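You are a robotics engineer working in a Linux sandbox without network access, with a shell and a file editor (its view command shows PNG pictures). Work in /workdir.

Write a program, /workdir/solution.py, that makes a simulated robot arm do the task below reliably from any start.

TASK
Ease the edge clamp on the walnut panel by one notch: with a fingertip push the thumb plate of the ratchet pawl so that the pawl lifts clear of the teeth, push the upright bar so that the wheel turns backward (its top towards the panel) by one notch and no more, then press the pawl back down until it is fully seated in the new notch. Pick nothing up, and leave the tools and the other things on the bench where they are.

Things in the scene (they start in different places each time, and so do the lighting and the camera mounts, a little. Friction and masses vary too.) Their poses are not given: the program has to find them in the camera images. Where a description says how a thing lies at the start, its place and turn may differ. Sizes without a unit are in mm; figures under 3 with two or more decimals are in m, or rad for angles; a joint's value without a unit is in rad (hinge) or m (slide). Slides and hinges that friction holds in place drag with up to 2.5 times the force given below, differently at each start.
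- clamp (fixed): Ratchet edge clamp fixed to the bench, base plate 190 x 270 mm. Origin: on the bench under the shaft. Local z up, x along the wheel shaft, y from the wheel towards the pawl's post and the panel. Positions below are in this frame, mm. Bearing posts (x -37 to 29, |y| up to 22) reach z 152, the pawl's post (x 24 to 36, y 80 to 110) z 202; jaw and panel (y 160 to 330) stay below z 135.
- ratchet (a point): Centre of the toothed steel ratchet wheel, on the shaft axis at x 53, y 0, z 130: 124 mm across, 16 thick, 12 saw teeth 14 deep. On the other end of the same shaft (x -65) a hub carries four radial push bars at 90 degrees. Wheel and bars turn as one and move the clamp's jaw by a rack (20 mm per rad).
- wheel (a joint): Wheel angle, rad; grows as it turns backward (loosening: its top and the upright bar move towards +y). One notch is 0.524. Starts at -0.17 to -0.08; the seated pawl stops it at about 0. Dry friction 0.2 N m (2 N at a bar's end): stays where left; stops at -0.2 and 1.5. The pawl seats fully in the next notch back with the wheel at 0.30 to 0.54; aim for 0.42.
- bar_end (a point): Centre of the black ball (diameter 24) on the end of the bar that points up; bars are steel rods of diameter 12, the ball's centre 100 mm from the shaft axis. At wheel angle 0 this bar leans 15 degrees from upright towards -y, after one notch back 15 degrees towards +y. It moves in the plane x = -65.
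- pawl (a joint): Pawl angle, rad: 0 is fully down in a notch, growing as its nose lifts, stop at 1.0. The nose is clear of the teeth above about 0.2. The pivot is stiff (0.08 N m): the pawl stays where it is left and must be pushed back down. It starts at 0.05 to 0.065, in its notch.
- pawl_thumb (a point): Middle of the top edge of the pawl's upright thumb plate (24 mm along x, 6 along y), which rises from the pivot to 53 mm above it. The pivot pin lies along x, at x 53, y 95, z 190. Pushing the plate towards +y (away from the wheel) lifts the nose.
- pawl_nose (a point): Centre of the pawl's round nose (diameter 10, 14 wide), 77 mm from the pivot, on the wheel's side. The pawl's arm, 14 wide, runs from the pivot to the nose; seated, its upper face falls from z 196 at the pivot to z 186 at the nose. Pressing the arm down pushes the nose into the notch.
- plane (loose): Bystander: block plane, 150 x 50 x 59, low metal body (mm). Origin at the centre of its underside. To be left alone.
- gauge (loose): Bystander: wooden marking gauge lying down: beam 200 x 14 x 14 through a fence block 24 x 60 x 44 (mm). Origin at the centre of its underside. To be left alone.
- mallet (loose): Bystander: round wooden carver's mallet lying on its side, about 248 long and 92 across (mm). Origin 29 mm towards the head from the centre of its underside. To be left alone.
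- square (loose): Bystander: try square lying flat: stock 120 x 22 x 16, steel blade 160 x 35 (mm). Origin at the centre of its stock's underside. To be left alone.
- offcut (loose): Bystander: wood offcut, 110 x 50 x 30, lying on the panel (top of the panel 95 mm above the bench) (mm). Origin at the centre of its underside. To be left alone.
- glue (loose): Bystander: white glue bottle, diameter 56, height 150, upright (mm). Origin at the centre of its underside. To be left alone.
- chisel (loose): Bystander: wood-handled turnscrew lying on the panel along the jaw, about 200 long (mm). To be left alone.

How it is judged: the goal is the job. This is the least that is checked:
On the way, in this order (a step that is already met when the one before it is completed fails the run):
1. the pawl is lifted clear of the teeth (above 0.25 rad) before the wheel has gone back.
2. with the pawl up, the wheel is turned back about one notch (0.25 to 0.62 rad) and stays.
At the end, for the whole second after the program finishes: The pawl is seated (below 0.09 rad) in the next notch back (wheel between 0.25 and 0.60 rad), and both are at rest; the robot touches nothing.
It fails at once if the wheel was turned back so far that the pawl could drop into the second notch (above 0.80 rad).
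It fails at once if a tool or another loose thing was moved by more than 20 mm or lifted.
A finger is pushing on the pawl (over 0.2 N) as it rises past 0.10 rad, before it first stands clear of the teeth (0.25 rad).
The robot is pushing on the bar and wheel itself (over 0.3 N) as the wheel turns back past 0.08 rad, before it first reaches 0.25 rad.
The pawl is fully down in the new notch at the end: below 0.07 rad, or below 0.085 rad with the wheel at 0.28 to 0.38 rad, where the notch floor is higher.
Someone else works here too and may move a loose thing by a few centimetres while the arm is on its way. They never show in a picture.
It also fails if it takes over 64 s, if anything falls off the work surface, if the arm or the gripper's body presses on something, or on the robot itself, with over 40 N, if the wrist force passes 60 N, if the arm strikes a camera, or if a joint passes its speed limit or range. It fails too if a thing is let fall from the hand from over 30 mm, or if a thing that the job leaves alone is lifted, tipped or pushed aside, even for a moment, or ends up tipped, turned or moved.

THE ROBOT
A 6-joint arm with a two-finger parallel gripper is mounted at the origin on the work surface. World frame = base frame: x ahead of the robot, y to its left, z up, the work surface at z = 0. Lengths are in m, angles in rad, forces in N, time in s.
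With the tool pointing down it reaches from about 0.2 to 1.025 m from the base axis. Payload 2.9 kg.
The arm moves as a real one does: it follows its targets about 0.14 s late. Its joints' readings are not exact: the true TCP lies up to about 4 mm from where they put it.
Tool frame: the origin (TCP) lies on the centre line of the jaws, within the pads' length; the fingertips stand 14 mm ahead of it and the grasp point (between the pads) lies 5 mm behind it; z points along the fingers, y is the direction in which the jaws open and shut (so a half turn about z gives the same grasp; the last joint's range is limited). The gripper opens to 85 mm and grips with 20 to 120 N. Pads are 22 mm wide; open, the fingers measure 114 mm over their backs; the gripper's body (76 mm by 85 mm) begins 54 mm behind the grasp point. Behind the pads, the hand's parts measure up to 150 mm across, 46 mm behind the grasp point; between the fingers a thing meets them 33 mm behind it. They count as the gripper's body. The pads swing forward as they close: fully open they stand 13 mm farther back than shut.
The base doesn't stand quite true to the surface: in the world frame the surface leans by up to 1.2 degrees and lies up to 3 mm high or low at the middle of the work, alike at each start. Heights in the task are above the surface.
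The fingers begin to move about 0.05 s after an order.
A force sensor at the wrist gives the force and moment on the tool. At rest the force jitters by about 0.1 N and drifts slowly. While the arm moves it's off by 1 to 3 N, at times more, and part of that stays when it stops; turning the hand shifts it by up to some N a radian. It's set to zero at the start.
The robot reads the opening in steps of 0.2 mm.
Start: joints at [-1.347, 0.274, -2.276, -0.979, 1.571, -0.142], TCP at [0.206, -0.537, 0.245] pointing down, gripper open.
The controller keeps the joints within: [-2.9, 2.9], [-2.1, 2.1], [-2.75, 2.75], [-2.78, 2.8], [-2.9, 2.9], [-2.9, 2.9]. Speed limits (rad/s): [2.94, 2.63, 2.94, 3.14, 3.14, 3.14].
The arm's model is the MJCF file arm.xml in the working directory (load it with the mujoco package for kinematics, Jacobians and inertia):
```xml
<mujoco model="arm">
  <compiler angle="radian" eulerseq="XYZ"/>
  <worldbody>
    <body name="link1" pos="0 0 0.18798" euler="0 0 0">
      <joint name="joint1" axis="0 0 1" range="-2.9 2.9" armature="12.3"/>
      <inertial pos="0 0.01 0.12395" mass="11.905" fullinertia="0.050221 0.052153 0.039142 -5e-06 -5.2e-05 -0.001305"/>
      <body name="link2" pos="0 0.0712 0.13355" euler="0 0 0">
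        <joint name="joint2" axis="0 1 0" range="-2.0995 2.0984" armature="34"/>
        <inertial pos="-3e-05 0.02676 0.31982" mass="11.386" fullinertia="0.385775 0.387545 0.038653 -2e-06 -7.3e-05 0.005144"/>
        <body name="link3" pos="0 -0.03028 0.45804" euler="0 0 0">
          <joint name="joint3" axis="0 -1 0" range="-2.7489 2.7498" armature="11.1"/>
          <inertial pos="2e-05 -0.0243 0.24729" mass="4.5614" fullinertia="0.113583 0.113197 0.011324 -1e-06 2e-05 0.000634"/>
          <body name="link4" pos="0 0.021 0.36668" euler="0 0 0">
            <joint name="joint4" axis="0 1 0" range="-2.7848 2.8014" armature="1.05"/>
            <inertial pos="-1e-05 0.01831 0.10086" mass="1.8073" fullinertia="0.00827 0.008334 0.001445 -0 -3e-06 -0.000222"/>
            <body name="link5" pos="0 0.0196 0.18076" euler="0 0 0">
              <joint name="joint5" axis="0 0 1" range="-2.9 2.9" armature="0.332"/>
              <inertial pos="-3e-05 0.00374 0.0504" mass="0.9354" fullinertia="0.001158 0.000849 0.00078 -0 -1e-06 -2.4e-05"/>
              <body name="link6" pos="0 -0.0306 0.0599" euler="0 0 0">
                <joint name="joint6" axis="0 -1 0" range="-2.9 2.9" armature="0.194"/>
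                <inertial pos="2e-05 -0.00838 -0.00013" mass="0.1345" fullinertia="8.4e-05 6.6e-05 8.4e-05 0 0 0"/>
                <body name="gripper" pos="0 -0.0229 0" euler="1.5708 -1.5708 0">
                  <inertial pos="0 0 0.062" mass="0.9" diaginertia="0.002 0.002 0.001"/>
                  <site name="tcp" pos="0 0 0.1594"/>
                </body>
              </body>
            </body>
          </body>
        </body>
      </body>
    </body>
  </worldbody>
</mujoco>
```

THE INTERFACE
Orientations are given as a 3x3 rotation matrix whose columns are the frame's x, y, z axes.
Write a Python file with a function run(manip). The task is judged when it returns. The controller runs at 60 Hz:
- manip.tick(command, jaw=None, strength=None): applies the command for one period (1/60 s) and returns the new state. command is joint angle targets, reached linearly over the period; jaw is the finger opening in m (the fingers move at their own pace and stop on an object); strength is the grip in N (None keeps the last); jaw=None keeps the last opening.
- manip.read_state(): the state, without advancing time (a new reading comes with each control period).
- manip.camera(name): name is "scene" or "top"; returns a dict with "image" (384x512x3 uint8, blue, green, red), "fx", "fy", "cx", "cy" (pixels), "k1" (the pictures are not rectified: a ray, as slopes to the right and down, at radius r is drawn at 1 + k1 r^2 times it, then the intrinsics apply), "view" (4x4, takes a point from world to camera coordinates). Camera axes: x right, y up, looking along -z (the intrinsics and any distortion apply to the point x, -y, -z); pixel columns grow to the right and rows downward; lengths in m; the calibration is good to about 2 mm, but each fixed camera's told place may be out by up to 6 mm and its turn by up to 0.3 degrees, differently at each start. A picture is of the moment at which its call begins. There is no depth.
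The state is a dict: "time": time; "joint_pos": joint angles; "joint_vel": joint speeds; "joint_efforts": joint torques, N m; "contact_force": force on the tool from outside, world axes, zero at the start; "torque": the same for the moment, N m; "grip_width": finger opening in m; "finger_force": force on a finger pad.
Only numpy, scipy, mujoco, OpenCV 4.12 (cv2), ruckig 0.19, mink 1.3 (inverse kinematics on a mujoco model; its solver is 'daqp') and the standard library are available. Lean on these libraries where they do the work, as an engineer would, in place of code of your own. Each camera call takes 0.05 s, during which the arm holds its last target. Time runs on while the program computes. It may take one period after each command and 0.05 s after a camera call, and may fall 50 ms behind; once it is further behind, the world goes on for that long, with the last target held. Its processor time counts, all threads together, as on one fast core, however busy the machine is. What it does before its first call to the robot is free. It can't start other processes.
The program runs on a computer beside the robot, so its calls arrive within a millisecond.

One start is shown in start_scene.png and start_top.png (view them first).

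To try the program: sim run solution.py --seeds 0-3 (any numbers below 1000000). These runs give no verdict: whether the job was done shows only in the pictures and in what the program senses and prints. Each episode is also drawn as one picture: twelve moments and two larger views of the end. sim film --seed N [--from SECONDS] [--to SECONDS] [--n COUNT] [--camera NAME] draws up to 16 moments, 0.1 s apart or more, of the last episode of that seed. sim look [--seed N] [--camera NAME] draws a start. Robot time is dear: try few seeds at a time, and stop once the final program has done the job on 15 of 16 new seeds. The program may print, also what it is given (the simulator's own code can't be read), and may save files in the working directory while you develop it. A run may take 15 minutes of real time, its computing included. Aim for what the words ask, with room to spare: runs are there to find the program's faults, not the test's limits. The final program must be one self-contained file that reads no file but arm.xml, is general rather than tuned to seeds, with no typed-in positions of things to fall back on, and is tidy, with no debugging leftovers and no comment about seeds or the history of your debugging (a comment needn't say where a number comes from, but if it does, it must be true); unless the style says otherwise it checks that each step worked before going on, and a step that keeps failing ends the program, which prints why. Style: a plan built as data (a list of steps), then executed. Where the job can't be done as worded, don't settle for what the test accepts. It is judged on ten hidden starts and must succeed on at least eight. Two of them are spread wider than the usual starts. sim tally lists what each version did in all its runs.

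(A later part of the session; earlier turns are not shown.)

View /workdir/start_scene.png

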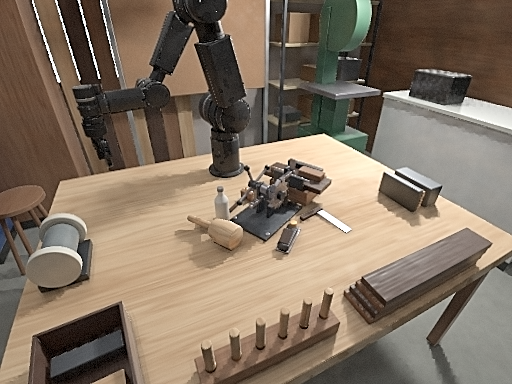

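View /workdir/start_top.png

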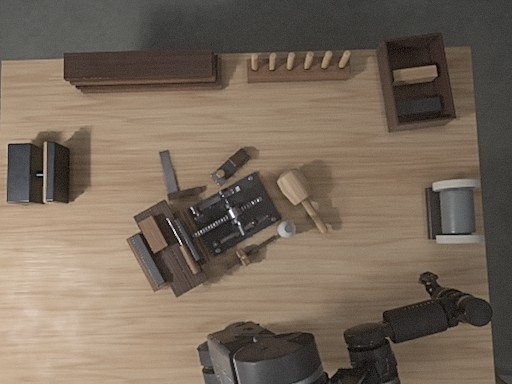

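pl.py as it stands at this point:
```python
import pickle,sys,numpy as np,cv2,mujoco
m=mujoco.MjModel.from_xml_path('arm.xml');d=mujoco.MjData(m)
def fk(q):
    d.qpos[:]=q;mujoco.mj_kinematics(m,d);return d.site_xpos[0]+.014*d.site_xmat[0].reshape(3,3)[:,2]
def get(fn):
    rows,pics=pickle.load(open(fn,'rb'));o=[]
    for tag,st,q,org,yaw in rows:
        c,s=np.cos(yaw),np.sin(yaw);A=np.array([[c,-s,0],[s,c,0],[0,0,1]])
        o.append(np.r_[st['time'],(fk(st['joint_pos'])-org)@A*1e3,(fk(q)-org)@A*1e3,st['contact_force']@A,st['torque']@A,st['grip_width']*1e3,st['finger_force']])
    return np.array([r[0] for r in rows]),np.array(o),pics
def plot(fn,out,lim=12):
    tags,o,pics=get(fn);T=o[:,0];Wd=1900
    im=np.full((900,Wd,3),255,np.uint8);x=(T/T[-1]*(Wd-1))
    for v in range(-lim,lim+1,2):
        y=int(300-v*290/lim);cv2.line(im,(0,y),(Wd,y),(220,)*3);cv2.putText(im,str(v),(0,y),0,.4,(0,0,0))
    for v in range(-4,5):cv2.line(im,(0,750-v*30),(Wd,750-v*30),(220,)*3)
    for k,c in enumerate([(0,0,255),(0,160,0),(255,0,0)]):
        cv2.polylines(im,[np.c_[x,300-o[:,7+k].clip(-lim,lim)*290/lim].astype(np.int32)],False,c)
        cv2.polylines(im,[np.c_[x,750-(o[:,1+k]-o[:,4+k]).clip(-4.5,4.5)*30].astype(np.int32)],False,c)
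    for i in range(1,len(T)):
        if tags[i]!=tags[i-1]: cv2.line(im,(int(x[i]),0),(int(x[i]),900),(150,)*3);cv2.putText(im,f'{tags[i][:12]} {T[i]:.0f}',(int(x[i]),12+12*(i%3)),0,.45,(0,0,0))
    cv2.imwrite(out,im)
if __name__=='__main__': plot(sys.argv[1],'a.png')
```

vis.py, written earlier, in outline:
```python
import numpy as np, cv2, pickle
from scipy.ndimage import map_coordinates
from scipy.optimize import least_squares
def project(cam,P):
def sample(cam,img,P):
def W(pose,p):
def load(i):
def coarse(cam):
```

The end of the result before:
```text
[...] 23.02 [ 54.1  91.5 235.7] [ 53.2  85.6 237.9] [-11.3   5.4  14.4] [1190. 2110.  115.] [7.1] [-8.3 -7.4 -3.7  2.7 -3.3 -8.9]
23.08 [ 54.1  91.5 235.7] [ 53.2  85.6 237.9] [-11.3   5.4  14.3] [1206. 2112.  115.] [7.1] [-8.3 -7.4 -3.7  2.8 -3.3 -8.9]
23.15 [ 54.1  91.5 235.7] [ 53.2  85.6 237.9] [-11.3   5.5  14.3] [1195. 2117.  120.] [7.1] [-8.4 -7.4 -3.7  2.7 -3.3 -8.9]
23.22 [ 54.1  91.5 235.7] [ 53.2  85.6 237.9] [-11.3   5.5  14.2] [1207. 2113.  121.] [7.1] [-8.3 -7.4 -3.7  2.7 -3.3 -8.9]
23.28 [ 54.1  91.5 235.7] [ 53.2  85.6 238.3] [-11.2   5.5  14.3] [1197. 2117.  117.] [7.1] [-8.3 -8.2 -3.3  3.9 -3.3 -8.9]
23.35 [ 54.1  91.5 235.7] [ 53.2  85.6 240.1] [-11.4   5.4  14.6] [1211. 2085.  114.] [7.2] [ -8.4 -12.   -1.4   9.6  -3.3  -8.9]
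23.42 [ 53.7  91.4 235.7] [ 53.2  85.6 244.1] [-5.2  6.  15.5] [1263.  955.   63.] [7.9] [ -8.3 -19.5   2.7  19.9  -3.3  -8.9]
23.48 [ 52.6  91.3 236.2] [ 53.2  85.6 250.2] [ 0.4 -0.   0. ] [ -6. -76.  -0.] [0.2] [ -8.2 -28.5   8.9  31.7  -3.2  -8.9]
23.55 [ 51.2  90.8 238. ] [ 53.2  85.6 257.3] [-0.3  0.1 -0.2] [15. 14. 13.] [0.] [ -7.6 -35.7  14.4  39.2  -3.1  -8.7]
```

```bash
cd /workdir; python -c "
from pl import *
import glob
np.set_printoptions(precision=1,suppress=True,linewidth=200)
for fn in glob.glob('data/log*'):
  t,o,p=get(fn)
  for tag in list(dict.fromkeys(t))[:3]:
    k=np.where(t==tag)[0];k=k[o[k,14]>.1];print(tag)
    for i in range(k[0]-4,k[-1]+3,2): print(round(o[i,0],2),o[i,1:4],o[i,4:7],o[i,7:10],(o[i,10:13]*1e3).round(),o[i,13:])
  print()
"; sim film --seed 1012 --from 12 --to 23 --n 12
```

```text
feel the post's side
6.96 [  3.1  95.5 189. ] [  4.1  95.  189. ] [ 0.2  0.6 -0.1] [  5. 153.  -5.] [0. 0.]
6.99 [  3.3  95.5 189. ] [  4.3  95.  189. ] [ 0.2  0.5 -0.3] [ -0. 153.  -2.] [0. 0.]
7.02 [  3.6  95.4 189. ] [  4.5  95.  189. ] [-0.7  0.5 -0.2] [  3. 277.  -4.] [0.  0.3]
7.06 [  3.7  95.4 189. ] [  3.5  95.4 189. ] [-5.9  0.9  2.2] [  29. 1164.   10.] [0.  3.1]
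7.09 [  3.8  95.4 188.9] [  3.   95.4 189. ] [-10.6   0.9   5.5] [  29. 1889.   16.] [0.  5.5]
7.12 [  3.8  95.4 188.9] [  1.6  95.4 189. ] [-11.1   0.7   5.9] [  26. 1934.    0.] [0.  5.6]
7.16 [  3.8  95.4 188.9] [ -0.7  95.4 189. ] [-11.1   0.8   5.9] [  15. 1932.  -11.] [0.  5.6]
7.19 [  3.8  95.5 188.9] [ -3.4  95.4 189. ] [-11.2   0.8   5.9] [  35. 1924.   -2.] [0.  5.6]
7.22 [  3.8  95.4 188.9] [ -6.1  95.4 189. ] [-9.8  0.9  6.3] [  26. 1715.   10.] [0.  5.2]
7.26 [  3.4  95.4 188.8] [ -8.4  95.4 189. ] [ 1.2  0.9 -0.5] [ -1. 130. -14.] [0. 0.]
feel the post's top
11.88 [ 19.   95.  198.8] [ 19.   95.  197.9] [0.2 0.6 0.1] [ -6. 158.  -0.] [0. 0.]
11.91 [ 19.   95.  198.6] [ 19.   95.  197.6] [0.2 0.5 0. ] [  8. 146.  -1.] [0. 0.]
11.94 [ 19.   95.  198.4] [ 19.   95.  197.4] [0.2 0.6 1.7] [-8. 82. -7.] [0.  0.8]
11.98 [ 19.1  95.  198.3] [ 19.   95.  198.4] [-2.2  0.4  5.3] [-28. 380. -12.] [-0.   2.9]
12.01 [ 19.2  95.  198.2] [ 19.  95. 199.] [-5.1  0.6  9.1] [-20. 794. -12.] [-0.   5.1]
12.04 [ 19.2  95.  198.2] [ 19.   95.  200.4] [-5.8  0.5 11. ] [-30. 818. -18.] [-0.   6.2]
12.08 [ 19.2  95.  198.2] [ 19.   95.  202.6] [-5.7  0.5 11.1] [-41. 829. -17.] [-0.   6.1]
12.11 [ 19.2  95.  198.1] [ 19.   95.  205.3] [-5.7  0.3 11.2] [-38. 829. -17.] [-0.   6.1]
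12.14 [ 19.1  95.  198.1] [ 19.   95.  208.1] [-3.   0.5 13.5] [-36. 143. -14.] [-0.   7.1]
12.18 [ 18.7  95.  198. ] [ 19.   95.  210.3] [10.3  0.1 16.1] [  -33. -2460.    13.] [-0.   6.8]
12.21 [ 17.8  95.1 198.1] [ 19.   95.  211.8] [4.5 0.6 7. ] [  -9. -864.   -1.] [-0.   2.7]
12.24 [ 16.6  95.1 198.3] [ 19.   95.  212.3] [-0.   0.8 -0.8] [  9. 163. -10.] [-0.  0.]
feel the post's front
17.58 [ 19.5  73.5 195. ] [ 19.   74.5 194. ] [0.2 0.4 0.4] [ 16. 147. -10.] [0. 0.]
17.61 [ 19.5  73.7 195. ] [ 19.   74.7 194. ] [0.3 0.2 0.4] [  8. 147.  -3.] [0. 0.]
17.64 [ 19.4  74.  195. ] [ 19.  75. 194.] [ 0.5 -0.3  0.5] [-37. 136. -22.] [0.  0.2]
17.68 [ 19.4  74.1 195. ] [ 19.4  74.1 195. ] [ 1.3 -2.5  0.2] [-509.  -42. -140.] [-0.   1.4]
17.71 [ 19.4  74.1 195. ] [ 19.4  73.8 195. ] [ 2.1 -3.2  0.2] [-618. -170. -181.] [-0.   1.7]
17.74 [ 19.3  74.1 194.9] [ 19.4  72.9 195. ] [ 1.9 -3.1  3.2] [-620. -335. -176.] [-0.   1.7]
17.77 [ 19.2  74.1 194.6] [ 19.4  71.  195. ] [ 0.6 -3.3  4.2] [-620.  -97. -186.] [-0.  2.]
17.81 [ 19.3  74.1 194.5] [ 19.4  68.5 195. ] [-0.7 -3.2  6. ] [-600.   47. -176.] [-0.   3.1]
17.84 [ 19.3  74.1 194.4] [ 19.4  65.7 195. ] [-2.2 -2.2  6.6] [-472.  294. -131.] [-0.   3.7]
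17.88 [ 19.4  73.8 194.4] [ 19.4  63.2 195. ] [-1.4  5.3  5.9] [893. 142. 210.] [0. 3.]
17.91 [ 19.4  72.7 194.3] [ 19.4  61.3 195. ] [-1.4  6.2  6.3] [1090.  185.  269.] [0. 3.]
17.94 [ 19.6  71.1 194.3] [ 19.4  60.3 195. ] [-1.3  4.5  4.3] [825. 166. 198.] [0.  2.3]
17.98 [ 19.7  68.9 194.3] [ 19.4  60.1 195. ] [0.6 0.8 1.4] [-96. 154. -37.] [0.  0.5]
18.01 [ 19.9  66.7 194.3] [ 19.4  60.1 195. ] [0.3 1.  0.3] [  4. 145.   2.] [0. 0.]

feel the post's side
6.57 [  0.9  96.  189. ] [  2.1  95.  189. ] [-0.1 -0.4 -0. ] [ -7. 148.  11.] [0. 0.]
6.6 [  1.1  96.  189. ] [  2.3  95.  189. ] [-0.1 -0.6  0.1] [ -5. 152.  11.] [0. 0.]
6.63 [  1.3  96.  189. ] [  2.5  95.  189. ] [-0.7 -0.6 -0.2] [-17. 250.  18.] [0.  0.3]
6.67 [  1.5  96.  189. ] [  1.4  96.1 189. ] [-5.8 -0.8  2.1] [ -99. 1067.    3.] [-0.   2.8]
6.7 [  1.7  96.  188.9] [  1.2  96.1 189. ] [-12.2   1.1   6.4] [ 264. 2046.   96.] [-0.   6.1]
6.73 [  1.6  96.  188.9] [  0.3  96.1 189. ] [-14.1   1.3   7.7] [ 287. 2289.   90.] [-0.   6.9]
6.77 [  1.7  96.  188.9] [ -1.6  96.1 189. ] [-14.1   1.3   7.7] [ 286. 2302.  101.] [-0.   6.9]
6.8 [  1.7  96.  188.9] [ -4.1  96.1 189. ] [-14.2   1.2   7.7] [ 295. 2309.   93.] [-0.   6.9]
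6.83 [  1.7  96.  188.9] [ -6.9  96.1 189. ] [-14.1   1.2   7.9] [ 292. 2302.  103.] [-0.   6.9]
6.87 [  1.5  96.  188.8] [ -9.5  96.1 189. ] [-7.   1.4  6.4] [ 332. 1105.  114.] [-0.   3.6]
6.9 [  0.9  95.8 188.6] [-11.4  96.1 189. ] [ 0.5 -0.1 -0.2] [-2. 97.  1.] [0. 0.]
feel the post's top
11.25 [ 19.   95.2 200.6] [ 19.   95.  199.6] [ 0.2 -0.5  0.6] [ -8. 180.   8.] [0. 0.]
11.28 [ 19.   95.2 200.4] [ 19.   95.  199.4] [ 0.1 -0.6  0.4] [  6. 160.  15.] [0. 0.]
11.32 [ 19.   95.2 200.1] [ 19.   95.  199.2] [ 0.3 -0.5  0.6] [-11. 135.   9.] [0.  0.2]
11.35 [ 19.   95.2 199.9] [ 19.   95.2 200. ] [-0.8 -0.9  4.2] [-56. 187.   1.] [0. 2.]
11.38 [ 19.1  95.2 199.9] [ 19.   95.2 200.3] [-4.3 -1.1  7.4] [-124.  684.  -12.] [0. 4.]
11.42 [ 19.2  95.2 199.8] [ 19.   95.2 201.2] [-6.3 -1.4 11.1] [-162.  910.  -40.] [0. 6.]
11.45 [ 19.2  95.2 199.8] [ 19.   95.2 203. ] [-6.3 -1.3 11.5] [-185.  921.  -31.] [0.  6.1]
11.48 [ 19.2  95.2 199.8] [ 19.   95.2 205.6] [-6.4 -1.3 11.4] [-180.  908.  -42.] [0.  6.1]
11.52 [ 19.2  95.2 199.8] [ 19.   95.2 208.4] [-6.3 -1.4 11.6] [-175.  899.  -35.] [0.  6.1]
11.55 [ 19.   95.2 199.7] [ 19.   95.2 210.9] [ 0.8 -0.6 16.6] [ -57. -631.   -7.] [-0.   8.2]
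11.58 [ 18.5  95.2 199.7] [ 19.   95.2 212.8] [ 7.7  0.3 12.8] [  151. -1873.    52.] [-0.   5.5]
11.62 [ 17.5  95.1 199.8] [ 19.   95.2 213.7] [ 1.  -0.5  1.2] [  26. -150.   25.] [-0.   0.9]
11.65 [ 16.4  95.  200.3] [ 19.   95.2 214. ] [-0.4 -0.6 -0.6] [  1. 164.  -3.] [-0.  0.]
feel the post's front
15.47 [ 19.1  62.7 194.6] [ 19.   63.6 194. ] [ 0.  -0.1  0.1] [ -0. 151.  -5.] [0. 0.]
15.5 [ 19.2  62.9 194.6] [ 19.   63.9 194. ] [-0.  -0.4  0.3] [  7. 150.  14.] [0. 0.]
15.53 [ 19.1  63.2 194.6] [ 19.   64.1 194. ] [-0.2 -0.9  0.3] [-81. 161. -13.] [-0.   0.2]
15.57 [ 19.1  63.4 194.6] [ 19.   64.3 194. ] [-0.3 -0.7  0.9] [-57. 156.  -5.] [-0.   0.2]
15.6 [ 19.2  63.6 194.7] [ 19.   64.6 194. ] [-0.6 -0.4  0.7] [-60. 168.  -3.] [-0.   0.2]
15.63 [ 19.2  63.8 194.7] [ 19.   64.8 194. ] [-0.2 -0.5  0.5] [-56. 157.  -1.] [-0.   0.2]
15.67 [ 19.2  64.1 194.7] [ 19.  65. 194.] [-0.2 -0.9  0.7] [-65. 148. -10.] [-0.   0.2]
15.7 [ 19.2  64.3 194.7] [ 19.   65.3 194. ] [-0.3 -0.8  0.8] [-68. 170.   3.] [-0.   0.2]
15.73 [ 19.2  64.5 194.7] [ 19.   65.5 194. ] [-0.5 -0.9  0.8] [-62. 154.  -6.] [-0.   0.2]
15.77 [ 19.2  64.8 194.7] [ 19.   65.7 194. ] [-0.6 -0.8  0.8] [-70. 162.  -1.] [-0.   0.2]
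15.8 [ 19.2  65.  194.7] [ 19.  66. 194.] [-0.3 -0.9  0.8] [-52. 155.   4.] [-0.   0.2]
15.83 [ 19.2  65.3 194.7] [ 19.   66.2 194. ] [-0.2 -0.8  0.8] [-59. 158.  -2.] [-0.   0.2]
15.87 [ 19.2  65.5 194.8] [ 19.   66.4 194. ] [-0.2 -0.8  0.5] [-49. 151.  -5.] [-0.   0.2]
15.9 [ 19.2  65.7 194.8] [ 19.   66.7 194. ] [-0.  -0.7  0.5] [-47. 162.  -2.] [-0.   0.1]
15.93 [ 19.2  66.  194.8] [ 19.   66.9 194. ] [-0.1 -0.7  0.6] [-32. 172.   5.] [-0.   0.1]
15.97 [ 19.2  66.2 194.8] [ 19.   67.1 194. ] [ 0.  -0.7  0.7] [-17. 160.   3.] [-0.   0.1]
16.0 [ 19.2  66.5 194.8] [ 19.   67.4 194. ] [ 0.2 -0.6  0.4] [-13. 164.  19.] [-0.   0.1]
16.03 [ 19.2  66.7 194.8] [ 19.   67.6 194. ] [-0.2 -0.6  0.6] [-14. 166.  15.] [-0.  0.]
16.07 [ 19.2  66.9 194.8] [ 19.   67.8 194. ] [ 0.  -0.7  0.4] [  4. 158.  15.] [-0.  0.]
16.1 [ 19.2  67.2 194.9] [ 19.   68.1 194. ] [-0.1 -0.5  0.5] [ -5. 162.  10.] [0. 0.]
16.13 [ 19.2  67.4 194.9] [ 19.   68.3 194. ] [ 0.1 -0.   0.3] [ -7. 155.  -2.] [0. 0.]
16.17 [ 19.2  67.6 194.9] [ 19.   68.5 194. ] [ 0.1 -0.3  0.3] [ -7. 152.   3.] [0. 0.]
16.2 [ 19.2  67.9 194.9] [ 19.   68.8 194. ] [ 0.2 -0.2  0.2] [  8. 163.  -3.] [0. 0.]
16.23 [ 19.2  68.1 194.9] [ 19.  69. 194.] [-0.1 -2.  -0.2] [-332.  189.  -88.] [-0.   0.9]
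16.27 [ 19.2  68.1 194.9] [ 19.2  68.  194.9] [-0.1 -2.9 -0.5] [-545.  189. -131.] [-0.   1.5]
16.3 [ 19.2  68.1 194.9] [ 19.2  67.5 194.9] [-0.2 -3.2  0.9] [-621.  117. -174.] [-0.   1.7]
16.33 [ 19.2  68.1 194.8] [ 19.2  66.1 194.9] [-0.5 -3.4  3.2] [-593.   71. -153.] [-0.   1.7]
16.37 [ 19.2  68.1 194.7] [ 19.2  63.8 194.9] [-0.9 -3.3  3.9] [-599.  123. -151.] [-0.   2.1]
16.4 [ 19.2  68.1 194.7] [ 19.2  61.1 194.9] [-0.5 -3.2  4.5] [-582.   23. -160.] [-0.   2.5]
16.43 [ 19.2  68.  194.6] [ 19.2  58.4 194.9] [-0.6 -0.8  3.8] [-106.  112.  -24.] [-0.   1.8]
16.47 [ 19.3  67.3 194.6] [ 19.2  56.1 194.9] [-0.6  2.8  3. ] [483. 228. 128.] [0.  1.3]
16.5 [ 19.6  65.8 194.6] [ 19.2  54.7 194.9] [-0.6  2.6  3.2] [519. 219. 118.] [0.  1.4]
16.53 [ 20.   63.7 194.6] [ 19.2  54.1 194.9] [-1.3  2.   2.8] [353. 208.  78.] [0.  1.1]
16.57 [ 20.4  61.2 194.6] [ 19.2  54.1 194.9] [-0.3 -0.6  0.1] [ -6. 148.  -8.] [0. 0.]

picture: /workdir/pics/part_0_1012.png
```

View /workdir/pics/part_0_1012.png

```bash
cd /workdir; python -c "
from vis import *
import glob
T=[]
for fn in sorted(glob.glob('data/log*')):
  rows,pics=pickle.load(open(fn,'rb'));p=np.r_[rows[-1][3][:2],rows[-1][4]];print(fn,rows[0][3],rows[-1][3])
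  r=[]
  for _,c,_ in pics:
    q=project(c,W(p,[.03,.07,.21])).round().astype(int)-[30,25]
    im=cv2.resize(c['image'][q[1]:q[1]+50,q[0]:q[0]+60].astype(np.uint8),None,fx=12,fy=12,interpolation=cv2.INTER_CUBIC)
    px=lambda P:((project(c,W(p,np.array(P)/1e3)+[0,0,rows[-1][3][2]])-q+.5)*12).astype(np.int32)
    cv2.polylines(im,[px([[24,80,202],[36,80,202],[36,110,202],[24,110,202]]),px([[41,98,243],[65,98,243],[65,95,190],[41,95,190]])],True,(0,255,0))
    r.append(im)
  T.append(np.hstack(r))
cv2.imwrite('a.png',np.vstack(T))"
```

View /workdir/a.png

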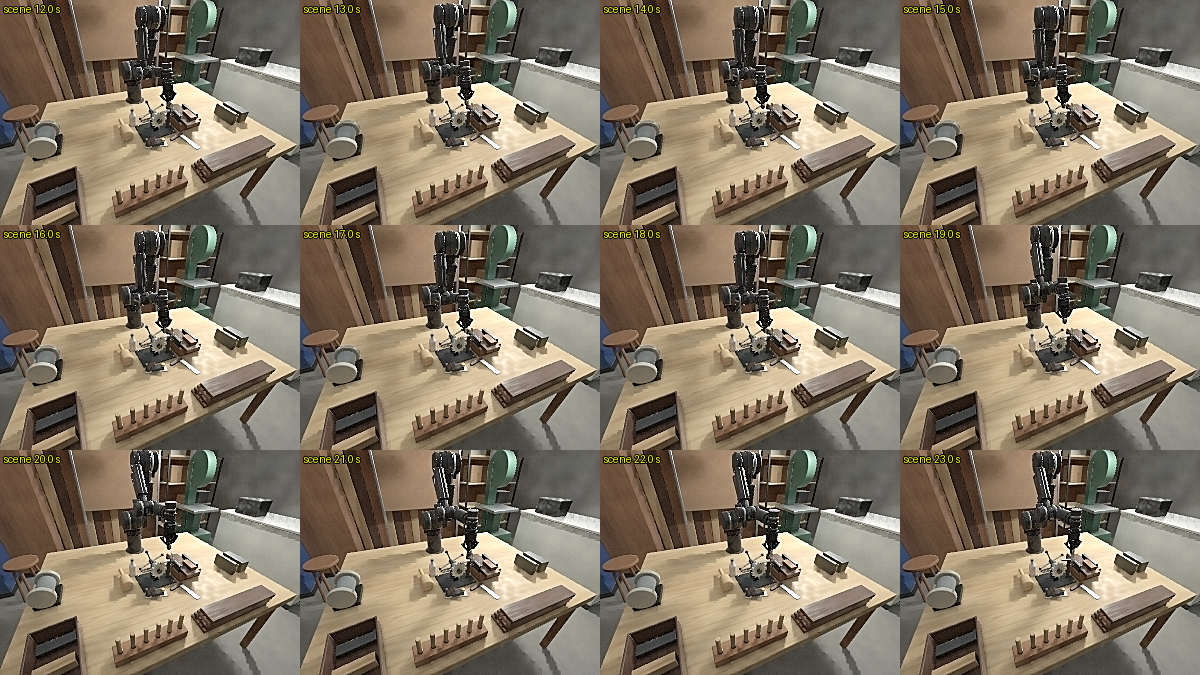

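```text
data/log_-15791.pkl [ 0.54679341 -0.00429772  0.        ] [ 0.53704543 -0.00260594 -0.00258954]
data/log_-16135.pkl [ 0.55379946 -0.1209451   0.        ] [ 0.54135932 -0.1215135  -0.00094855]
```

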